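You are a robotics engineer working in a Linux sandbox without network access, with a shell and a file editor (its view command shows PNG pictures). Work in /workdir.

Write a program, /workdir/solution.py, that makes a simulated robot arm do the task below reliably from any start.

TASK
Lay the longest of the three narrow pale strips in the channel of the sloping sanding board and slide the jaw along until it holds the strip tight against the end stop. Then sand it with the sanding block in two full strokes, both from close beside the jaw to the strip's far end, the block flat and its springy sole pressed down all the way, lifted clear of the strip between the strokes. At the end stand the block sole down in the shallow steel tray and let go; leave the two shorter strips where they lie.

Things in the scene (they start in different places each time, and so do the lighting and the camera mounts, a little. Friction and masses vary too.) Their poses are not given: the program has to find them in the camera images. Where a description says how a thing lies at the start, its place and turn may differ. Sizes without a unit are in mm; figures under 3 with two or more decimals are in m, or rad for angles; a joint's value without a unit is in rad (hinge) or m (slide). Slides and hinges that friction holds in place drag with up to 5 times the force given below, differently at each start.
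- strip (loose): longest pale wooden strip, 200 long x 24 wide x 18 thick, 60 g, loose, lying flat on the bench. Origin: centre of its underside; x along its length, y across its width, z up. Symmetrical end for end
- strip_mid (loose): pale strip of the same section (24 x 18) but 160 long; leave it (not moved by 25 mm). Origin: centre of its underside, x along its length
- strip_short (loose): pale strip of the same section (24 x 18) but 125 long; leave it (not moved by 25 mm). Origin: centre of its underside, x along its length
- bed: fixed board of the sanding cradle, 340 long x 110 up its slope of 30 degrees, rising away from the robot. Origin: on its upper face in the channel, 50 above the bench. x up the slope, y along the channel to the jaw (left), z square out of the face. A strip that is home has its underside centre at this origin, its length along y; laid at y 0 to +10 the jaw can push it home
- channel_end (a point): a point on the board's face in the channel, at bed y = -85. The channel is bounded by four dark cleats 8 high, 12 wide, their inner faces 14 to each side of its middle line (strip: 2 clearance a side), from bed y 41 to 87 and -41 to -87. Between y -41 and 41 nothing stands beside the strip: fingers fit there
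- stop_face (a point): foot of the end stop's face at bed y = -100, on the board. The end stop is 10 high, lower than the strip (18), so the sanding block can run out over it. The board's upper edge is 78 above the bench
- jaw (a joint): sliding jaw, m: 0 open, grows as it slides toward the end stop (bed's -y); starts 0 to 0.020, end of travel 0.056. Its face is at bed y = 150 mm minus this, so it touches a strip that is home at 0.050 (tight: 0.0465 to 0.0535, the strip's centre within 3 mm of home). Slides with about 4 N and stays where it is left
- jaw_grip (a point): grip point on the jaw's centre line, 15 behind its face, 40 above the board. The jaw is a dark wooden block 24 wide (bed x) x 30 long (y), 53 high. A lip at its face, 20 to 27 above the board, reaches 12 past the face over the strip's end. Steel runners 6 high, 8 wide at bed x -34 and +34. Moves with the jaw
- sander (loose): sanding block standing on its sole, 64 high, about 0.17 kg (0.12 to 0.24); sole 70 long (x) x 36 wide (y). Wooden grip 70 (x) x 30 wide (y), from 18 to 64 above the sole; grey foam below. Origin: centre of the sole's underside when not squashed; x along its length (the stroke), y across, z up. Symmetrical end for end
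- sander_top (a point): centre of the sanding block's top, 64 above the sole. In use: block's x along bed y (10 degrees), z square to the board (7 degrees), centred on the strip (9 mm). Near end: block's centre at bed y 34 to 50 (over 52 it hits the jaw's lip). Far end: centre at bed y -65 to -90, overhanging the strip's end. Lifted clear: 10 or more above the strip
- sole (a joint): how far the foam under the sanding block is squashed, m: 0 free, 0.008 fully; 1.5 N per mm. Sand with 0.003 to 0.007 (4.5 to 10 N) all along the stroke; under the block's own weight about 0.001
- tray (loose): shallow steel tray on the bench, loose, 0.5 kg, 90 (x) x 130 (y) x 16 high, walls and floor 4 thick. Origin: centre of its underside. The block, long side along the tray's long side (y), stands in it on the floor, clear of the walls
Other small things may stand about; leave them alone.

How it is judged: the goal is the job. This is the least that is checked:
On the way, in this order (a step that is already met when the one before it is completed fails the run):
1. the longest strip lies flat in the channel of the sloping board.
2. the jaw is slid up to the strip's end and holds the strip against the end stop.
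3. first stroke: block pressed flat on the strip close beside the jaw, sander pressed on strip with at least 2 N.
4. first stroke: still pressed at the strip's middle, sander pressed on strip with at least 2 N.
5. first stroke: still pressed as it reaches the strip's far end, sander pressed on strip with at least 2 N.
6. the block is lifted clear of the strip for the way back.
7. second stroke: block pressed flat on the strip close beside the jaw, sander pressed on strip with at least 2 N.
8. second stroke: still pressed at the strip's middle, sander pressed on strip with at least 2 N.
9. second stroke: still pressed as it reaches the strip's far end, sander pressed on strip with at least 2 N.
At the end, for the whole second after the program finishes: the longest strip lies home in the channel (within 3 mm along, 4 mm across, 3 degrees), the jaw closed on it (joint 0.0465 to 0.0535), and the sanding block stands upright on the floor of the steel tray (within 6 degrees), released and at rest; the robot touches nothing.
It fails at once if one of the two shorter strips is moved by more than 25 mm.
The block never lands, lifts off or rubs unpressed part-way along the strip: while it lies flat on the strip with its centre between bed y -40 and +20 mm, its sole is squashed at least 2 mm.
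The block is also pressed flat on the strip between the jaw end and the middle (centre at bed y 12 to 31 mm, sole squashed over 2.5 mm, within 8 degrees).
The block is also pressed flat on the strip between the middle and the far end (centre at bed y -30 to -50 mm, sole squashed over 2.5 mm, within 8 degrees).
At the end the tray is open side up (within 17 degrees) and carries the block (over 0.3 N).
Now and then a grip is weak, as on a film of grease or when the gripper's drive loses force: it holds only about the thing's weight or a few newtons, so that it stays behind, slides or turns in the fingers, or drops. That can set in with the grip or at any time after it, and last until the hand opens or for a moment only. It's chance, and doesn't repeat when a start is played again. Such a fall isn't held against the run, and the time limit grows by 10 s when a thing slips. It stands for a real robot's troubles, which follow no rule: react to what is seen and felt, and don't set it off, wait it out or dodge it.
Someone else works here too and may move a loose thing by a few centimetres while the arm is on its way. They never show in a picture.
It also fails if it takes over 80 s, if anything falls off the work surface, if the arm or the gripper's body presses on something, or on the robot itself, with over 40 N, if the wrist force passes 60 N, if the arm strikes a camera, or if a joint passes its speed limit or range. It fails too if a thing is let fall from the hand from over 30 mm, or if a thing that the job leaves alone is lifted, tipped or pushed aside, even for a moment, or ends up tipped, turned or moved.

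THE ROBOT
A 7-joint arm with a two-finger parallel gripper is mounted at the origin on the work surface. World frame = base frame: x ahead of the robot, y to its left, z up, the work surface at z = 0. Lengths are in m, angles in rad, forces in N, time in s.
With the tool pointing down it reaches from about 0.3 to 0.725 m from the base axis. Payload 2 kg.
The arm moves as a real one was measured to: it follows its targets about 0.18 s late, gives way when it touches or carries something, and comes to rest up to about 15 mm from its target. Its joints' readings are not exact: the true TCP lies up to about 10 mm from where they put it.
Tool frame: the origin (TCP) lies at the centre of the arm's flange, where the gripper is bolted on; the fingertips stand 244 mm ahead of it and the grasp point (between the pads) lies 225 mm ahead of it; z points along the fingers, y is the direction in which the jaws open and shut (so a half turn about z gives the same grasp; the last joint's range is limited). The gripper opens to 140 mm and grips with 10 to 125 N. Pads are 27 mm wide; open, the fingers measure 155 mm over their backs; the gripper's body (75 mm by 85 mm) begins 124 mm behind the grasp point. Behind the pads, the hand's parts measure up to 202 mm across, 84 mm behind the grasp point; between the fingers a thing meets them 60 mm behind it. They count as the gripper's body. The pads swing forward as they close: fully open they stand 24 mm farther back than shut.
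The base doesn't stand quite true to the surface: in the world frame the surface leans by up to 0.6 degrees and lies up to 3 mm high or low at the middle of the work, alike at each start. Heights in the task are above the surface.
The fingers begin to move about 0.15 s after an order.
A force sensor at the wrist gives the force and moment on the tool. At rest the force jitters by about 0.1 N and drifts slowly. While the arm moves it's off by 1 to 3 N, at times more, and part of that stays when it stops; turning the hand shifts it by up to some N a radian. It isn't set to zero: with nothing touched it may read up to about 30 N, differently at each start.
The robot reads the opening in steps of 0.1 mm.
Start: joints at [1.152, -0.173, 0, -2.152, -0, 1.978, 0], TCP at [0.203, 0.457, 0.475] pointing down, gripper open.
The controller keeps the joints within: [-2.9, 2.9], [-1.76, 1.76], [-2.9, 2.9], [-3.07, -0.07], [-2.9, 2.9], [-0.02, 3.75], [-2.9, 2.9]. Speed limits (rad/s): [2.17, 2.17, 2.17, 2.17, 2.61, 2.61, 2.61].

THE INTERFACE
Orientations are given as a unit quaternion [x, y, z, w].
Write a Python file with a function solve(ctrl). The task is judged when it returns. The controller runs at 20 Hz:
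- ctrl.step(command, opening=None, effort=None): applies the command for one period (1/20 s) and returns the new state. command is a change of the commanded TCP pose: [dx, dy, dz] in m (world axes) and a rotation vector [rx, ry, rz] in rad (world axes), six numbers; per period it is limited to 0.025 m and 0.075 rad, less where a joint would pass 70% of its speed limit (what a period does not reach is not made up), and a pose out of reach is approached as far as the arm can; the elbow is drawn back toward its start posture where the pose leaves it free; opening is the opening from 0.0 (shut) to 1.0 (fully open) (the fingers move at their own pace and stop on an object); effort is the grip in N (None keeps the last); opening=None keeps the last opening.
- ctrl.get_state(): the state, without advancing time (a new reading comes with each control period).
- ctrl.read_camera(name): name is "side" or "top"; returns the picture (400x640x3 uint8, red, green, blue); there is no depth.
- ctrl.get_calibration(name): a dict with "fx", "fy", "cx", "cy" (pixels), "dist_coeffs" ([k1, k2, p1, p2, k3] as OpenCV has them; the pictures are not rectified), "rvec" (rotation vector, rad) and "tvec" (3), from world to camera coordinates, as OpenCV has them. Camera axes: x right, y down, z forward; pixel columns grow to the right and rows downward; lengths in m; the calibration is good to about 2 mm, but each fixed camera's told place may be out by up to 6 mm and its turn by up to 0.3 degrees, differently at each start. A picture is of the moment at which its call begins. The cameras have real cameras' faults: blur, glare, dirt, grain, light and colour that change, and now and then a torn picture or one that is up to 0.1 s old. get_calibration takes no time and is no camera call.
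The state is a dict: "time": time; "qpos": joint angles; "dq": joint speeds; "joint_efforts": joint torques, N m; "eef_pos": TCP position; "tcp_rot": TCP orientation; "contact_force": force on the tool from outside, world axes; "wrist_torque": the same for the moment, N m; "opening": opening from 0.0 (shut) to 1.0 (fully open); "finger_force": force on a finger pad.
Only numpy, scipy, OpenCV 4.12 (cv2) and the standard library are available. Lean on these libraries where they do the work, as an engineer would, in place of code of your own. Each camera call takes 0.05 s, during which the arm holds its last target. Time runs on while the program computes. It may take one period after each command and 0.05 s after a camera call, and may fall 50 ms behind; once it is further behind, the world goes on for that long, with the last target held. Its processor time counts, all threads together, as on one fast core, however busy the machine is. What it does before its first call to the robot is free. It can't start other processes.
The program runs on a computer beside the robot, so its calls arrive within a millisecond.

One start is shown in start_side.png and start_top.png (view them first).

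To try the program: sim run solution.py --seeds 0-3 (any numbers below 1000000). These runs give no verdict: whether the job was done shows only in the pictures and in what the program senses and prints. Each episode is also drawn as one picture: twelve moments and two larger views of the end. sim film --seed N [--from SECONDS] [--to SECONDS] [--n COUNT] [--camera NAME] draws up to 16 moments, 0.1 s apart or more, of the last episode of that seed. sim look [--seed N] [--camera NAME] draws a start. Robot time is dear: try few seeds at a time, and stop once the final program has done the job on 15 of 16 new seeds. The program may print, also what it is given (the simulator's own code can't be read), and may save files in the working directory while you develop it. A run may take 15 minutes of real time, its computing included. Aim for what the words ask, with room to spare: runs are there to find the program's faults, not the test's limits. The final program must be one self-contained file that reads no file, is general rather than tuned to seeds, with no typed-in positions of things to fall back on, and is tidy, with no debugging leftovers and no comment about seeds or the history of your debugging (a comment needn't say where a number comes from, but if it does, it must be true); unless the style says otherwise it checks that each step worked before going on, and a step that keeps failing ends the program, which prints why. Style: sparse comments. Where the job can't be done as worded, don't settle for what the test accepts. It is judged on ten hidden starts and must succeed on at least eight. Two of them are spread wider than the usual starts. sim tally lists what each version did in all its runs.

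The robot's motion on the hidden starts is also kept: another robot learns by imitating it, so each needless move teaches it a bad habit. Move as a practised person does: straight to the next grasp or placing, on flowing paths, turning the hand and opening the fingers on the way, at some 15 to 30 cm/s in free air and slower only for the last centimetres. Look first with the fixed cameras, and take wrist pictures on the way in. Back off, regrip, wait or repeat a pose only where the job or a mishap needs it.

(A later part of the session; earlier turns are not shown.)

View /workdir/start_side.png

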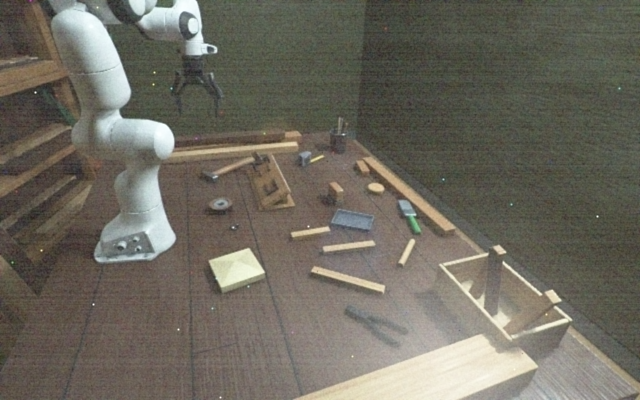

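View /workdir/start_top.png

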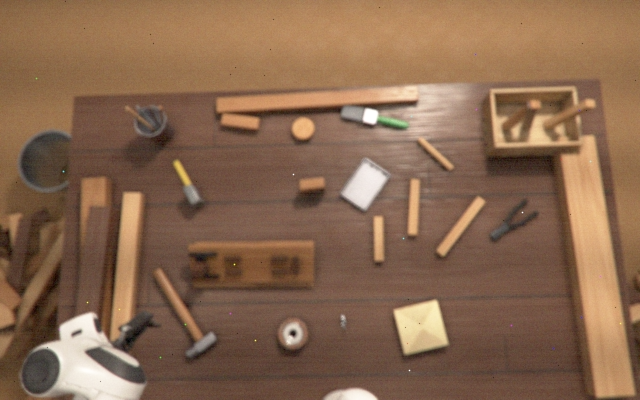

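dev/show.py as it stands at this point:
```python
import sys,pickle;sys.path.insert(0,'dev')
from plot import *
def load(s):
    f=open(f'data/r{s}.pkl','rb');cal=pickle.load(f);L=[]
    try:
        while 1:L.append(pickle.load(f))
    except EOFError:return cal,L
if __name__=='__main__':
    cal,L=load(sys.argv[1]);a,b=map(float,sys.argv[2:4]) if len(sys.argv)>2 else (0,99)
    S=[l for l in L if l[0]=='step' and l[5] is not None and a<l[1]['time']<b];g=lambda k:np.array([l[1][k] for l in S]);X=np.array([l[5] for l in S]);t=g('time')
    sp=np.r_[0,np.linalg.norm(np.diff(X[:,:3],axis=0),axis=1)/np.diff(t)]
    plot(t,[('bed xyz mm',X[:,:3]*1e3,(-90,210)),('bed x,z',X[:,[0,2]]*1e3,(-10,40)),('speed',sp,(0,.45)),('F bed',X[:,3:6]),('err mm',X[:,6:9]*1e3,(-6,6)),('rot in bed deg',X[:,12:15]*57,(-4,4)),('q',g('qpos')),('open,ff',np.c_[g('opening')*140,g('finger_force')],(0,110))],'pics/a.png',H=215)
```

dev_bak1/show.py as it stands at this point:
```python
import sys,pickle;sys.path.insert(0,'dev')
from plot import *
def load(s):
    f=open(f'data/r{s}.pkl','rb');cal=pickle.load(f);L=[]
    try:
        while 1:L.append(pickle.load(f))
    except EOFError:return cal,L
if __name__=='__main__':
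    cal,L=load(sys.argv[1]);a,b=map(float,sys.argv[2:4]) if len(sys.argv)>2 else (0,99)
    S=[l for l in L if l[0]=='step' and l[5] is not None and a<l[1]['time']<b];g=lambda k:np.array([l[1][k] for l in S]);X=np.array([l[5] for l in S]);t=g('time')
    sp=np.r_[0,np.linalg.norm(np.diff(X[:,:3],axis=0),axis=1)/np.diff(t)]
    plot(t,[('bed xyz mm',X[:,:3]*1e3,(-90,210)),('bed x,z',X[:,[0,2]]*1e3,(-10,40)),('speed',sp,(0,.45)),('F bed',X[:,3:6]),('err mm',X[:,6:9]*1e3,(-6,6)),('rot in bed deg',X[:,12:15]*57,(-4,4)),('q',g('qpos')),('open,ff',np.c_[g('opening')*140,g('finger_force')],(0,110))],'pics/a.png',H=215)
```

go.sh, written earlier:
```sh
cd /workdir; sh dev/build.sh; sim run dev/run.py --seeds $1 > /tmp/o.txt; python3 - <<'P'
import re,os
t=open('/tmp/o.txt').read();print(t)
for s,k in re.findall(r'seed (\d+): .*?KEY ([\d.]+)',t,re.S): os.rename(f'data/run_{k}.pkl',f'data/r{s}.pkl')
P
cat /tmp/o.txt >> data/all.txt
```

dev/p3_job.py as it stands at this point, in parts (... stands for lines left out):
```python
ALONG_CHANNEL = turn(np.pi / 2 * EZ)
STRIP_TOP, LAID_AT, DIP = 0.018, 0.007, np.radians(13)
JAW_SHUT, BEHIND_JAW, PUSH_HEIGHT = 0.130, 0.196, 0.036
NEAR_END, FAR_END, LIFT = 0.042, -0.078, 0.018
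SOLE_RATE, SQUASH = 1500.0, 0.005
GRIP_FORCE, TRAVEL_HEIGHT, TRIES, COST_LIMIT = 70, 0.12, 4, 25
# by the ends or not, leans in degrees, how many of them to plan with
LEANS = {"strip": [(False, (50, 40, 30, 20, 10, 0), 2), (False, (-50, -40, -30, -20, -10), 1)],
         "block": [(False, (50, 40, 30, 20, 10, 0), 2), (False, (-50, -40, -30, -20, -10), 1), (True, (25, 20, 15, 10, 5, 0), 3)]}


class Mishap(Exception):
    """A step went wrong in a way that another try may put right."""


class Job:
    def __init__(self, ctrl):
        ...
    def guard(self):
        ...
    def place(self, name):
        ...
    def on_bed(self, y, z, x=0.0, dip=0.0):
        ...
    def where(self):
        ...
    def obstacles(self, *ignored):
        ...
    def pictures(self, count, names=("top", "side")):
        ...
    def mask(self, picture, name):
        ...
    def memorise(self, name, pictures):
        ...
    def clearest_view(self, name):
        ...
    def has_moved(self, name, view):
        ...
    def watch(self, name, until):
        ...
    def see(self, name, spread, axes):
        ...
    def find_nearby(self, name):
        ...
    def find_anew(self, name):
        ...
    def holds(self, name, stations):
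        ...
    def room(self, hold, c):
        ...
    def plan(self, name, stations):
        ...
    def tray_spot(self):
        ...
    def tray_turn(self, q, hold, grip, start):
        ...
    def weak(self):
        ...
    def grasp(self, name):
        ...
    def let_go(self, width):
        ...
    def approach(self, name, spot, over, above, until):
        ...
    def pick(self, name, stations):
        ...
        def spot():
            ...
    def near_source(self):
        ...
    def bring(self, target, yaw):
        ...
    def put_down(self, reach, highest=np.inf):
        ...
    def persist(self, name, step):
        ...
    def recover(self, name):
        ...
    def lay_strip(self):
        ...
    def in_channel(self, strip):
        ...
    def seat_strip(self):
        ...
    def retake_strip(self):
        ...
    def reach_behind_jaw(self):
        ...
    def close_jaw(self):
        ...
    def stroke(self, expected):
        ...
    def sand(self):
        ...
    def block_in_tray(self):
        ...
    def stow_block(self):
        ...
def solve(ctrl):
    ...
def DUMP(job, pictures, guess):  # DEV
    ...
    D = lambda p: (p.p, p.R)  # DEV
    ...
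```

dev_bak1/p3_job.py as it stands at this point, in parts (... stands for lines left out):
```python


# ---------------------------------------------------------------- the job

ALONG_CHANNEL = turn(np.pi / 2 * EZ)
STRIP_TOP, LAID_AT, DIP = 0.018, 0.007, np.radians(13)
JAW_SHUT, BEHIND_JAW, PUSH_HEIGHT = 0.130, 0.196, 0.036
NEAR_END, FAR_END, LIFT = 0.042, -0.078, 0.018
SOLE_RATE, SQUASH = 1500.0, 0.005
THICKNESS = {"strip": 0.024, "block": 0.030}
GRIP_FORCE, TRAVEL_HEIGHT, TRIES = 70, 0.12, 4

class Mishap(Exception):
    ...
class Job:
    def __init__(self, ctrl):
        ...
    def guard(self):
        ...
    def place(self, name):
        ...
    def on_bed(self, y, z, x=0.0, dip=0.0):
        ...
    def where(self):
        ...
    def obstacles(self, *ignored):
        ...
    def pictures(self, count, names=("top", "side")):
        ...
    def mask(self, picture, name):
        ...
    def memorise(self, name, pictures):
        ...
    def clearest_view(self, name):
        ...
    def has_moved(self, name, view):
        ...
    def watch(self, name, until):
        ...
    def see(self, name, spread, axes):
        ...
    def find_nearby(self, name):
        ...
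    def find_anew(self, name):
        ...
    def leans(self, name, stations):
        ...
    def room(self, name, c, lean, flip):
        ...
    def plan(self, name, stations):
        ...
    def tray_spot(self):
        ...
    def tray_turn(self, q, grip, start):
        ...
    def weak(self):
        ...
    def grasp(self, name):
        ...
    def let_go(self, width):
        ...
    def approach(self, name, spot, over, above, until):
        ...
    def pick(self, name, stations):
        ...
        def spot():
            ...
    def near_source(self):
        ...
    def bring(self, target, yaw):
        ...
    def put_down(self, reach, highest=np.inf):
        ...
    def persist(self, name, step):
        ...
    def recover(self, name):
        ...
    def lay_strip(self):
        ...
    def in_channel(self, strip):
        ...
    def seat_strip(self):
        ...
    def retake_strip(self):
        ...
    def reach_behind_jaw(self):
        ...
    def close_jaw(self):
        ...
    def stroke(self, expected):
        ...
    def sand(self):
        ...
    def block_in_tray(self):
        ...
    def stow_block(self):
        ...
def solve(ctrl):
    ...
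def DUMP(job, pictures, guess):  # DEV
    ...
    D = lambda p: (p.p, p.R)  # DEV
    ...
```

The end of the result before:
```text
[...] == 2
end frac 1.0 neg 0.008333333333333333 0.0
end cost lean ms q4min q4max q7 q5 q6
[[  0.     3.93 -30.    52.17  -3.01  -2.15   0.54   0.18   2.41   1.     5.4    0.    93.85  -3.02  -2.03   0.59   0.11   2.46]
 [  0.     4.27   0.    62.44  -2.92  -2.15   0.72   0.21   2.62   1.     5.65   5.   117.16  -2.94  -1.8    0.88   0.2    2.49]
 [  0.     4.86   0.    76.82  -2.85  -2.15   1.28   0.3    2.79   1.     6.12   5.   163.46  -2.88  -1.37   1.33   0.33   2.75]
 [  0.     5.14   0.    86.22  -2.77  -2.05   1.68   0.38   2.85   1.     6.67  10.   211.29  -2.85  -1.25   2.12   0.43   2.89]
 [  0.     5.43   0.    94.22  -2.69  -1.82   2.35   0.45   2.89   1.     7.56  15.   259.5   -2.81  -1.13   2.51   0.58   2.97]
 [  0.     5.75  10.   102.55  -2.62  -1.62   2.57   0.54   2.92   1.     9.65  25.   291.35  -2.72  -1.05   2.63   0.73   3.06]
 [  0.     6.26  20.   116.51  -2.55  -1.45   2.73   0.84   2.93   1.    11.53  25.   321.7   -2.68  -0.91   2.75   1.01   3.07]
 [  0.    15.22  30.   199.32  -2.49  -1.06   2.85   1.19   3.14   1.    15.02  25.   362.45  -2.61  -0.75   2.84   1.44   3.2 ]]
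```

```bash
cd /workdir && python3 - <<'E'
p=open('dev/p3_job.py').read()
p=p.replace('''"block": [(False, (50, 40, 30, 20, 10, 0), 2), (False, (-50, -40, -30, -20, -10), 1), (True''','''"block": [(False, (50, 40, 30, 20, 10, 0), 2), (True''')
open('dev/p3_job.py','w').write(p)
E
python3 dev/show.py 10 4 17
```

View /workdir/pics/a.png

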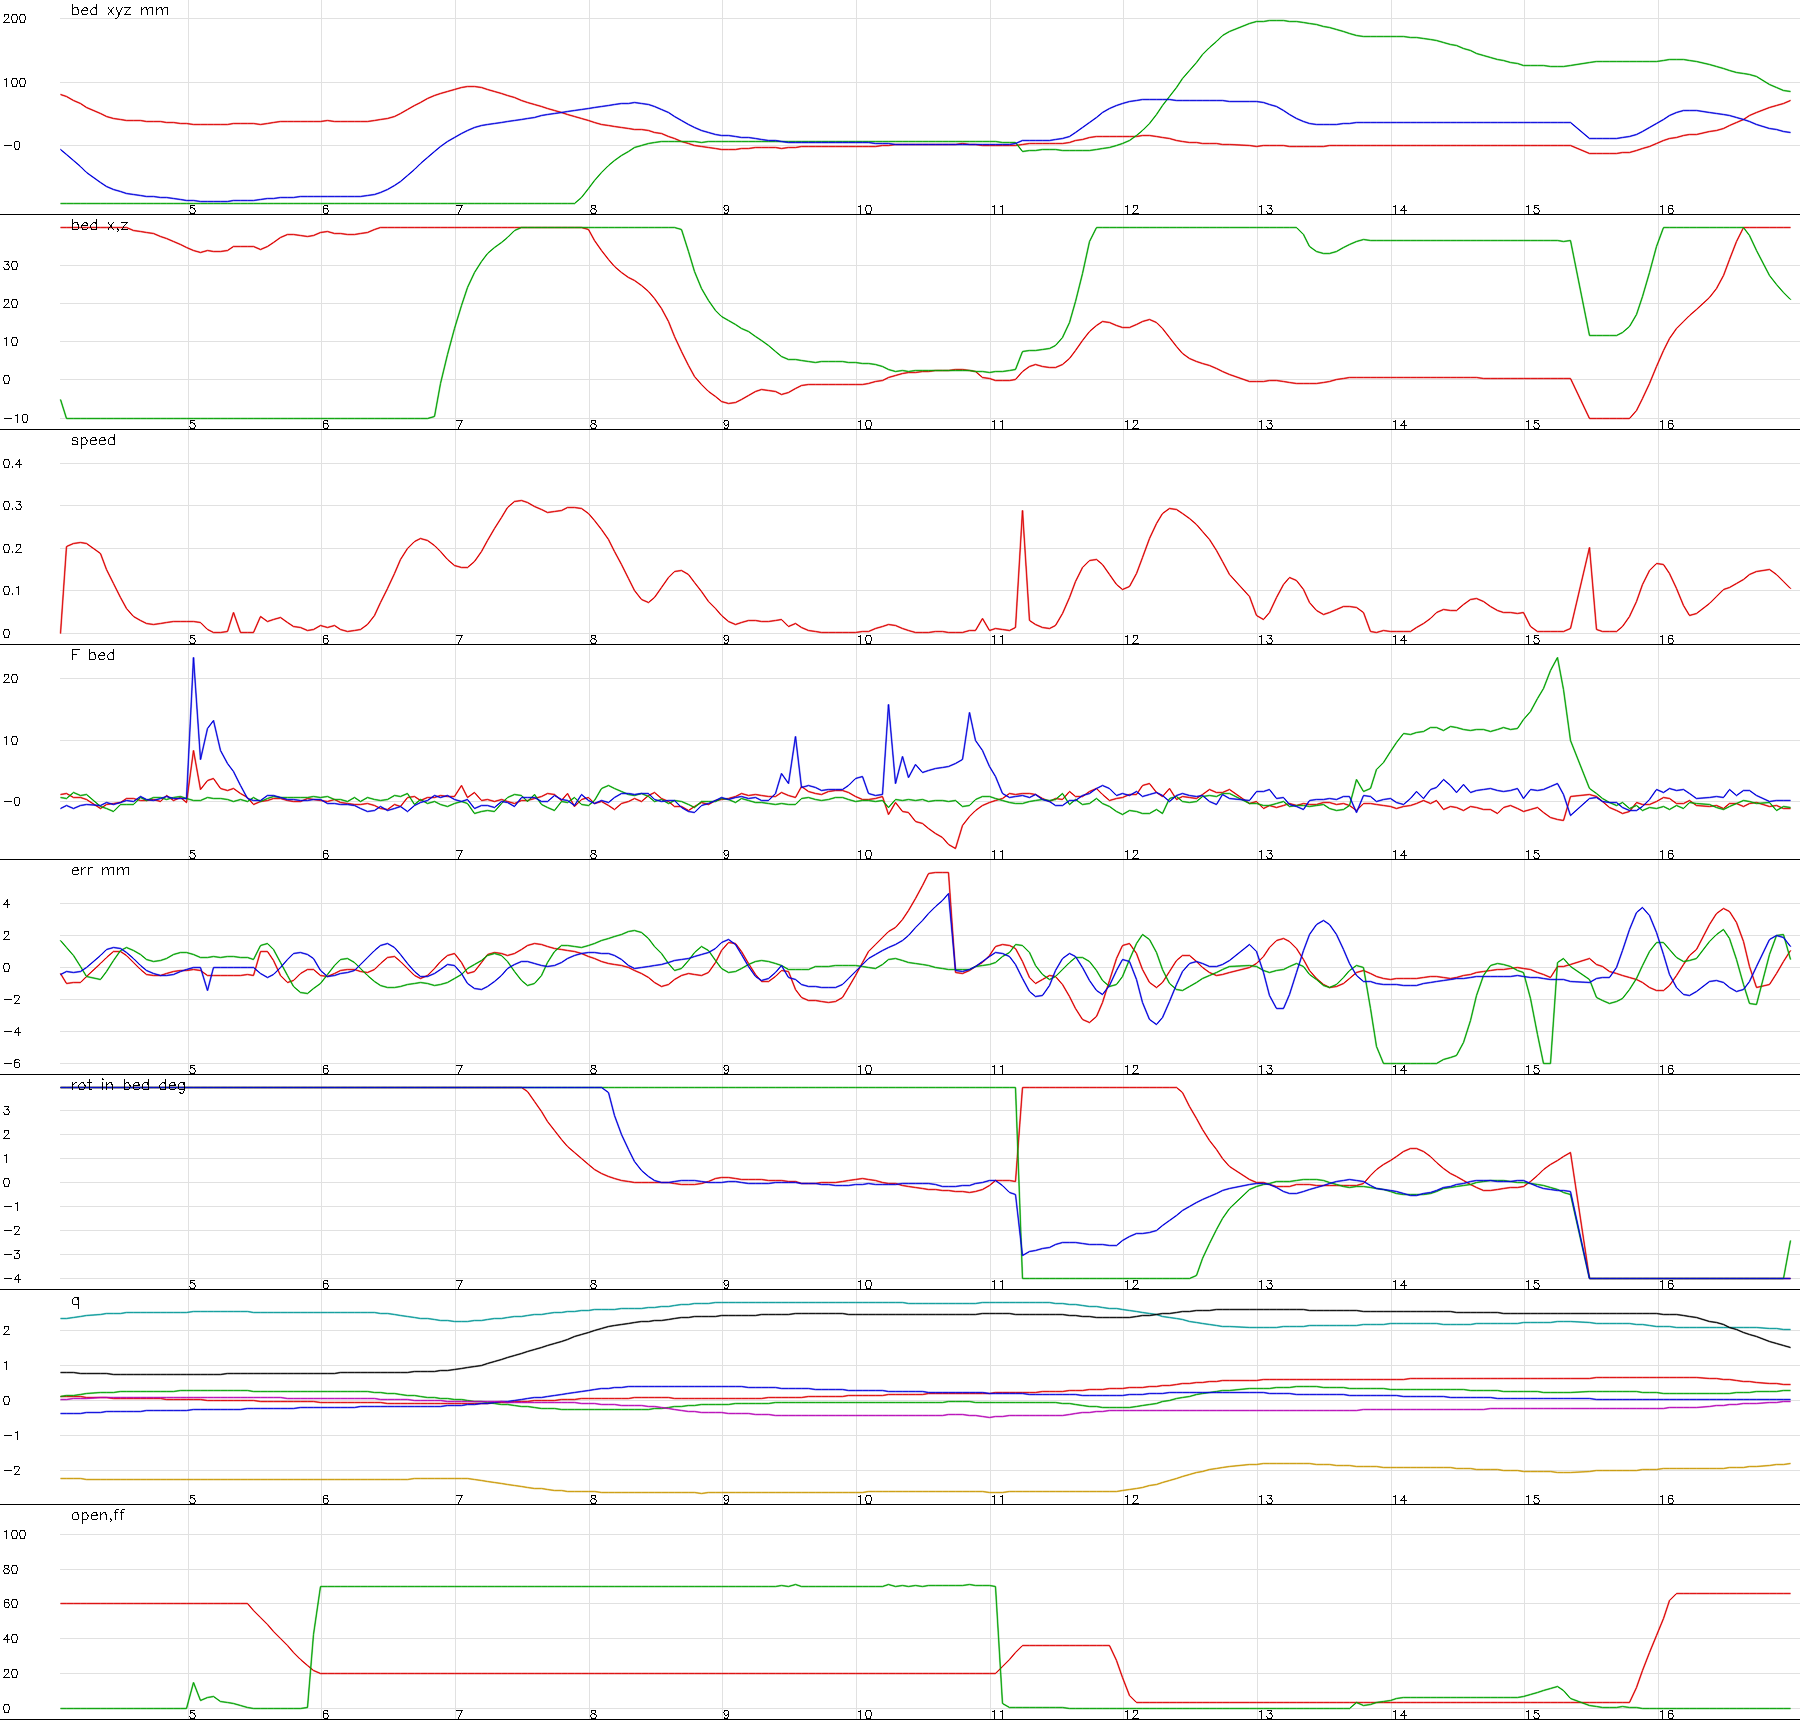

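```bash
cd /workdir && sed -i 's/STRIP_TOP, LAID_AT, DIP = 0.018, 0.007/STRIP_TOP, LAID_AT, DIP = 0.018, 0.009/' dev/p3_job.py && sh dev/go.sh 9,12,13 2>&1 | tail -70
```

```text
seed 9: ran (38.87 s, 0.87 s of it while the program computed)
  peaks (forces smoothed over 0.04 s; joint_speed as a share of its limit): {'wrist_N': 22.06, 'joint_speed': 0.59}; upsets: ['strip was moved 22 mm at 3.8 s']
  printed:
    KEY 1.3493
    plan 0.30 strip [5.7, 0.0, 0.0, 1.0, -1.58, -1.08]
      look 2.98 strip top 0.75 -> 0.75 [-0.6 -0.5  0. ]
      look 3.98 strip side 0.20 -> 0.95 [-18.3 -11.3   0. ]
    touch [ 0.4  0.1 -0. ]
    grasp 7.03 20.0 70
    in hand [0.3 0.  0.7]
    strip down 11.28 [-3.6  8.1  2.8]
    wall 12.43 True [-1.1  9.3  2.8] [-1.6 -0.7 15.1]
    check 14.43 0.72
      at [-1.2  8.5  1.5] [-0.3 -0.2]
    jaw end 16.68 y 126.6 push 18.6 drag 12.4
    plan 16.83 block [7.91, 1.0, 0.44, 0.0, -0.01, 1.6]
      look 18.02 block top 0.75 -> 0.75 [-0.6  0.1  0. ]
      look 18.47 block top 0.71 -> 0.71 [0.4 0.9 0. ]
    grasp 20.87 67.9 72
    in hand [0.7 0.3 0.4]
    stroke 26.77 surface 19.8 20.1
    stroke 31.17 surface 19.0 19.6
    tray 37.37 [ 0.7  0.4 -1.1]
    block check 0.80 [ -3.  -2.  -0.  -0.  -0. -70.]
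seed 12: ran (35.86 s, 0.91 s of it while the program computed)
  peaks (forces smoothed over 0.04 s; joint_speed as a share of its limit): {'wrist_N': 20.48, 'joint_speed': 0.58}
  printed:
    KEY 1.3476
    plan 0.30 strip [4.41, 0.0, 0.0, 0.0, 0.35, -0.01]
    touch [ 0.6 -0.1 -1. ]
    grasp 5.83 20.1 70
    in hand [0.6 0.1 0.4]
    strip down 9.82 [-1.8  9.4  2.6]
    wall 11.07 True [0.9 9.1 2.6] [-0.4 -1.7 10. ]
    check 13.07 0.95
      at [-1.2  7.7  1.2] [ 0.6 -0.5]
    jaw end 15.38 y 124.2 push 17.1 drag 10.2
    plan 15.53 block [7.11, 0.0, 0.35, 0.0, 0.42, -0.45]
    grasp 19.46 27.9 69
    in hand [-0.2  1.  -0. ]
    stroke 25.01 surface 21.0 21.2
    stroke 29.36 surface 20.4 20.8
    tray 34.36 [-0.2 -0.5  0.5]
    block check 0.92 [-1.  1. -0. -0.  0. 44.]
seed 13: ran (36.07 s, 1.02 s of it while the program computed)
  peaks (forces smoothed over 0.04 s; joint_speed as a share of its limit): {'wrist_N': 22.91, 'joint_speed': 0.58}; upsets: ['strip was moved 32 mm at 2.9 s']
  printed:
    KEY 1.3725
    plan 0.30 strip [4.36, 0.0, 0.0, 0.0, 0.23, 0.13]
      look 3.29 strip side 0.14 -> 0.93 [-19.1 -33.3   0. ]
    touch [ 0.5 -0.8  1.1]
    grasp 6.34 20.1 70
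    in hand [ 0.5 -0.6  0.2]
    strip down 10.09 [-5.   9.6  2. ]
    wall 10.99 True [-2.9  8.7  2.1] [-0.6  0.1  9.3]
    check 12.99 0.90
      at [-0.9  6.   1.4] [ 0.7 -0.6]
    jaw end 15.34 y 126.4 push 19.0 drag 11.8
    plan 15.49 block [6.17, 0.0, 0.17, 0.0, 1.17, -1.18]
    grasp 19.52 27.9 69
    in hand [-0.1  0.8 -0.1]
    stroke 25.37 surface 19.5 20.1
    stroke 29.72 surface 19.2 19.5
    tray 34.57 [ 0.2  1.  -0.3]
    block check 0.89 [ -2.  -2.  -0.  -0.   0. 101.]
seed 9 drawn, picture: /workdir/pics/film_48_9.png
seed 12 drawn, picture: /workdir/pics/film_48_12.png
seed 13 drawn, picture: /workdir/pics/film_48_13.png
3 run
```

View /workdir/pics/film_48_9.png

```bash
cd /workdir && python3 dev/show.py 9 17 39; sim film --seed 9 --from 23.5 --to 31.5 --n 16 --camera side
```

View /workdir/pics/a.png

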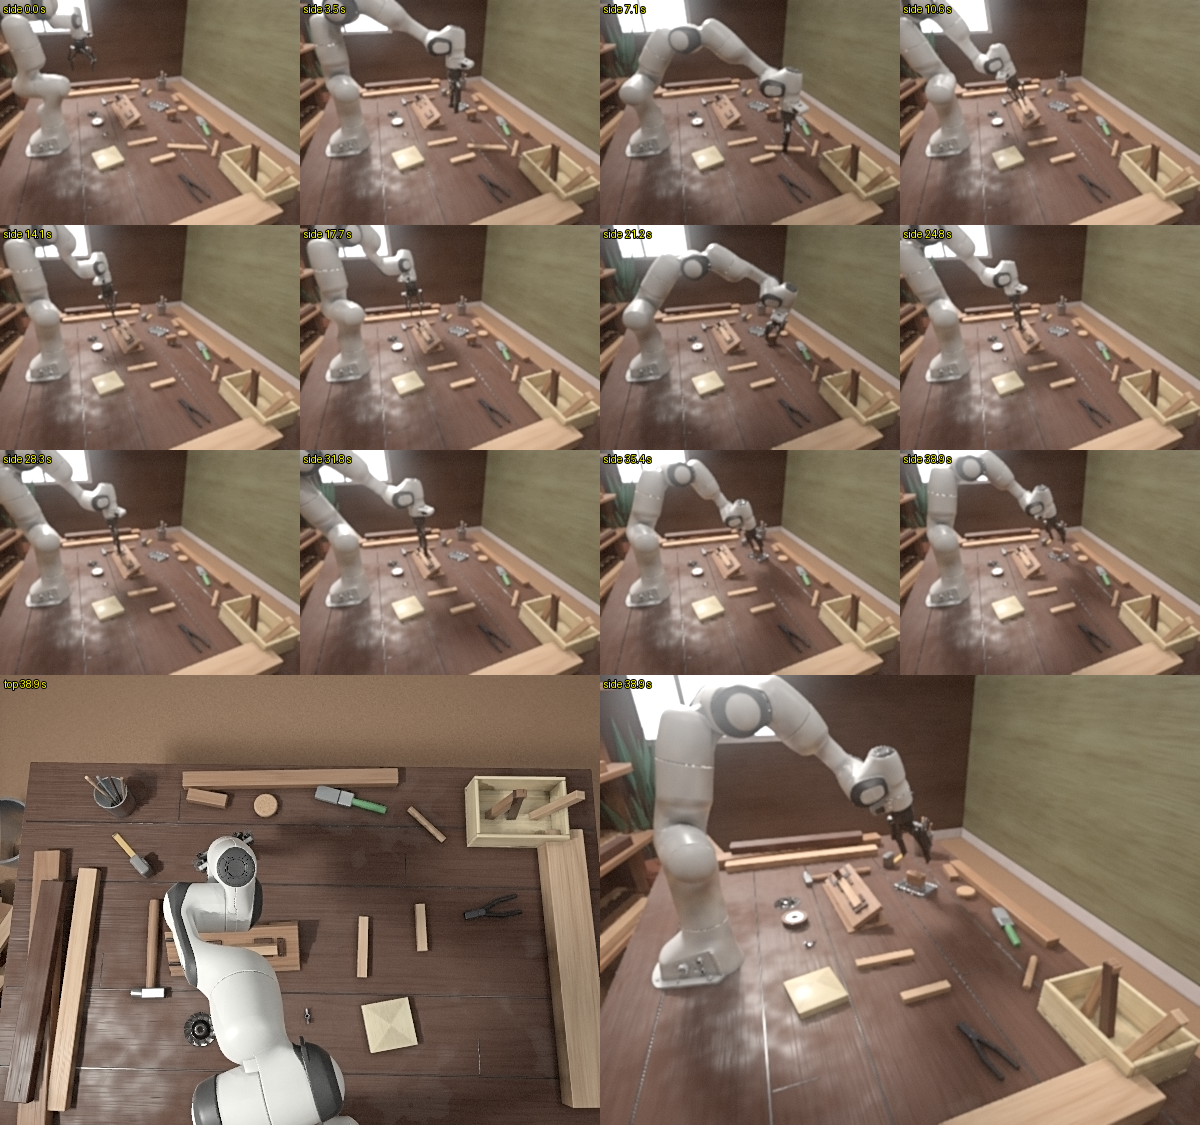

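```text
picture: /workdir/pics/part_0_9.png
```

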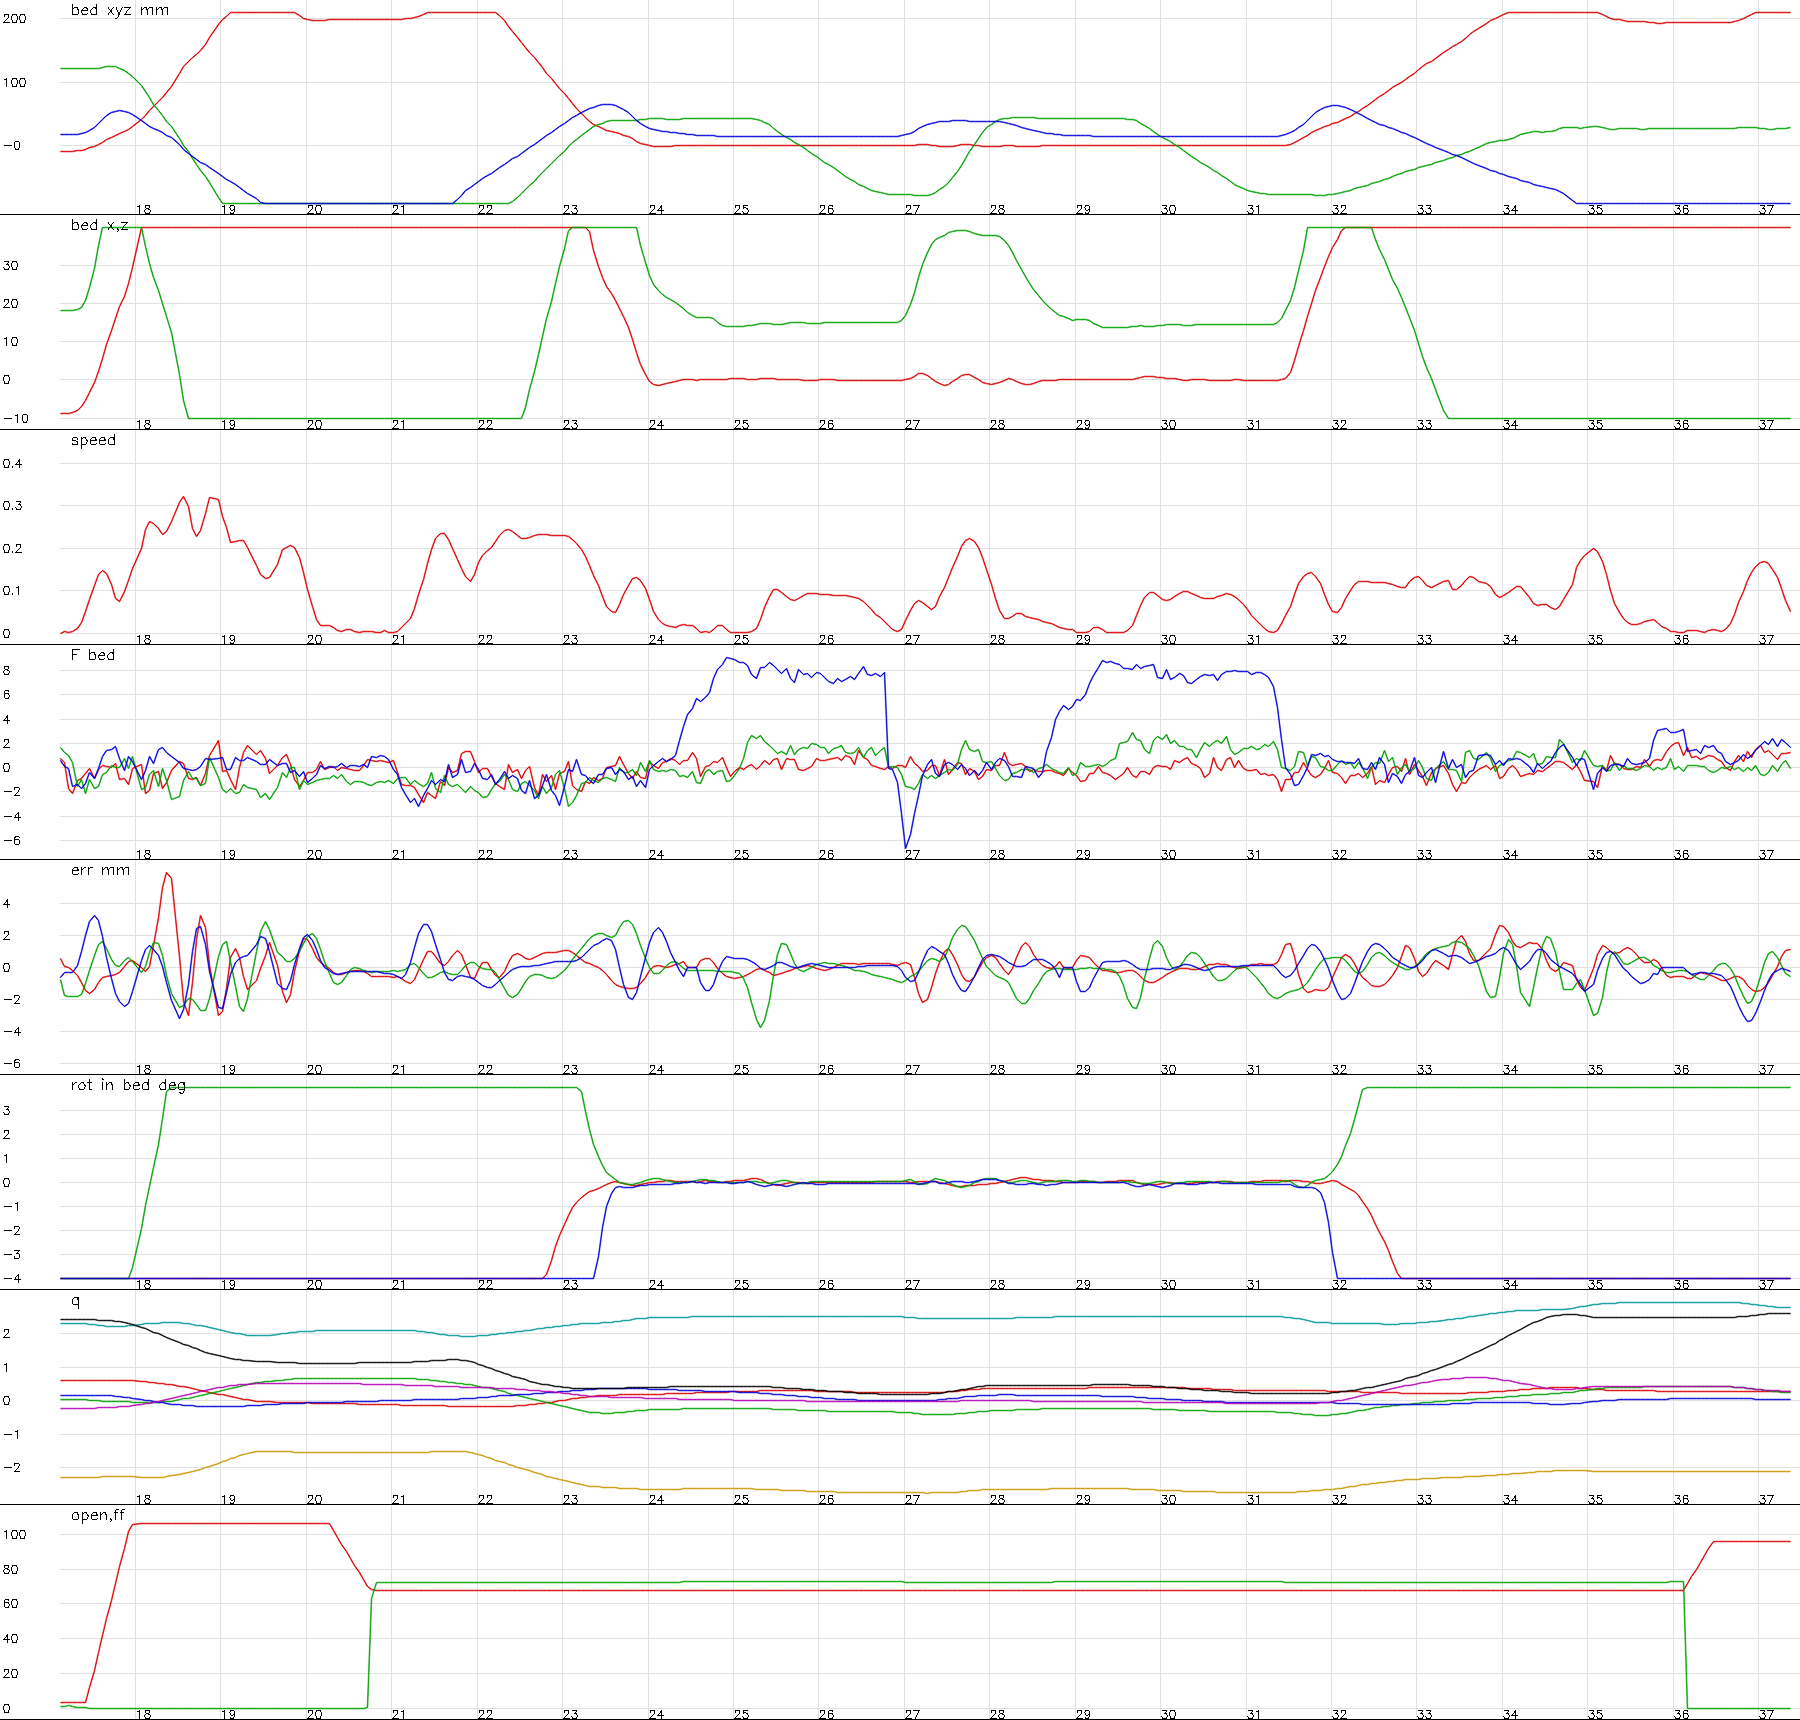

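```bash
cd /workdir && cat > dev/t9.py <<'E'
import sys,re;sys.path.insert(0,'dev')
from show import load
from full import *
np.set_printoptions(precision=2,suppress=True,linewidth=200)
t=open('data/all.txt').read();R={}
for m in re.finditer(r'seed (\d+): ran(.*?)(?=\nseed \d+)',t,re.S):R[int(m[1])]=m[2]
for s,b in sorted(R.items()):
    j=re.search(r'jaw end ([\d.]+) y ([\d.]+) push ([\d.]+)',b)
    if not j:continue
    cal,L=load(s);S=[l[1] for l in L if l[0]=='step'];T=np.array([x['time'] for x in S]);x=S[abs(T-float(j[1])).argmin()]
    h=kinematics(np.array(x['qpos']))[0]
    print(s,j[2],j[3],np.array(x['qpos']),'z',h.R[:,2],'p',h.p,re.findall(r'wall.*?(\[.*?\])',b)[-1:],re.findall(r'(?:at|check.*?) (\[.*?\])',b))
E
python3 dev/t9.py; ls data/*cal* dev/*.py
```

```text
0 134.4 19.6 [ 0.58  0.09  0.11 -2.37 -0.92  2.52  0.01] z [ 0.47 -0.21 -0.86] p [0.5  0.28 0.1 ] [] []
1 131.1 40.0 [ 0.83 -0.05  0.11 -2.55 -0.95  2.57  0.08] z [ 0.51 -0.06 -0.86] p [0.37 0.36 0.1 ] ['[9.  5.3 4.2]'] []
2 131.7 20.3 [ 0.31 -0.26  0.13 -2.75 -0.52  2.65 -0.58] z [ 0.3  -0.15 -0.94] p [0.42 0.15 0.1 ] ['[-3.   6.9  5.4]'] ['[-1.5  5.5  0.2]', '[0.   0.89]']
3 133.4 15.6 [ 0.26 -0.01  0.17 -2.4  -0.24  2.41 -0.99] z [ 0.1  -0.13 -0.99] p [0.47 0.17 0.1 ] ['[1.1 6.5 3.9]'] ['[-0.2  3.3  2.7]', '[0.   0.92]']
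4 133.9 14.6 [ 0.67  0.06  0.16 -2.33 -0.53  2.43 -0.24] z [ 0.3  -0.14 -0.94] p [0.42 0.34 0.1 ] ['[0.1 7.2 3.4]'] ['[-2.1  7.1 -0.6]', '[0.  0.8]']
5 132.3 19.3 [ 0.67  0.12  0.09 -2.26 -0.52  2.46 -0.35] z [ 0.31 -0.13 -0.94] p [0.46 0.34 0.1 ] ['[-1.   6.8  3.2]'] ['[-0.8  4.3  2.1]', '[0. 0.]']
6 129.2 19.9 [ 0.63  0.08  0.11 -2.27 -0.24  2.31 -0.64] z [ 0.1  -0.13 -0.99] p [0.41 0.32 0.1 ] ['[0.3 6.2 0.5]'] ['[-1.8  1.8  0.2]', '[0.   0.77]']
7 134.0 17.7 [ 0.71  0.16  0.12 -2.14 -0.23  2.26  2.61] z [ 0.09 -0.13 -0.99] p [0.4  0.38 0.1 ] ['[ 3.4  6.8 -1.6]'] ['[-1.   4.4  1.7]', '[0.   0.83]']
8 134.4 20.6 [ 0.44 -0.21  0.21 -2.68 -0.49  2.63 -0.56] z [ 0.32 -0.1  -0.94] p [0.4  0.24 0.1 ] ['[1.6 6.3 2.1]'] ['[-1.1  2.5  0.1]', '[ -1.  -2.  -0.  -0.  -0. -40.]']
9 126.6 18.6 [ 0.57  0.02  0.18 -2.34 -0.23  2.34  2.41] z [ 0.11 -0.12 -0.99] p [0.4  0.31 0.1 ] ['[-1.1  9.3  2.8]'] ['[-1.2  8.5  1.5]', '[ -3.  -2.  -0.  -0.  -0. -70.]']
10 126.9 19.9 [ 0.63  0.24  0.06 -2.03 -0.22  2.25  2.48] z [ 0.09 -0.13 -0.99] p [0.48 0.34 0.1 ] ['[2.  6.2 2.2]'] ['[-0.9  2.8  1.5]', '[  3.   5.  -0.  -0.  -0. -27.]']
11 131.1 17.9 [ 0.66  0.06  0.07 -2.33 -0.53  2.46 -0.3 ] z [ 0.3  -0.15 -0.94] p [0.45 0.31 0.1 ] ['[5.5 6.3 2.5]'] ['[0.1 2.2 2.2]', '[ 4.  2. -0.  0.  0.  9.]']
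12 124.2 17.1 [ 0.71  0.04  0.11 -2.36 -0.52  2.45 -0.27] z [ 0.31 -0.13 -0.94] p [0.42 0.34 0.1 ] ['[0.9 9.1 2.6]'] ['[-1.2  7.7  1.2]', '[-1.  1. -0. -0.  0. 44.]']
13 126.4 19.0 [ 0.66  0.13  0.07 -2.24 -0.52  2.47 -0.38] z [ 0.31 -0.13 -0.94] p [0.48 0.33 0.1 ] ['[-2.9  8.7  2.1]'] ['[-0.9  6.   1.4]', '[ -2.  -2.  -0.  -0.   0. 101.]']
data/cal_0.4200.pkl
data/cal_0.4232.pkl
data/cal_0.4741.pkl
dev/a1.py
dev/a2.py
dev/a3.py
dev/a4.py
dev/c1.py
dev/cal.py
dev/cap.py
dev/dyn.py
dev/fake.py
dev/full.py
dev/h1.py
dev/h2.py
dev/k1.py
dev/kin.py
dev/p1_vision.py
dev/p2_arm.py
dev/p3_job.py
dev/plot.py
dev/rec.py
dev/replay.py
dev/run.py
dev/show.py
dev/t1.py
dev/t2.py
dev/t3.py
dev/t4.py
dev/t5.py
dev/t6.py
dev/t7.py
dev/t8.py
dev/t9.py
dev/tune.py
dev/tune2.py
dev/v.py
dev/v2.py
dev/vis.py
dev/x1.py
dev/x1_body.py
dev/x2.py
```

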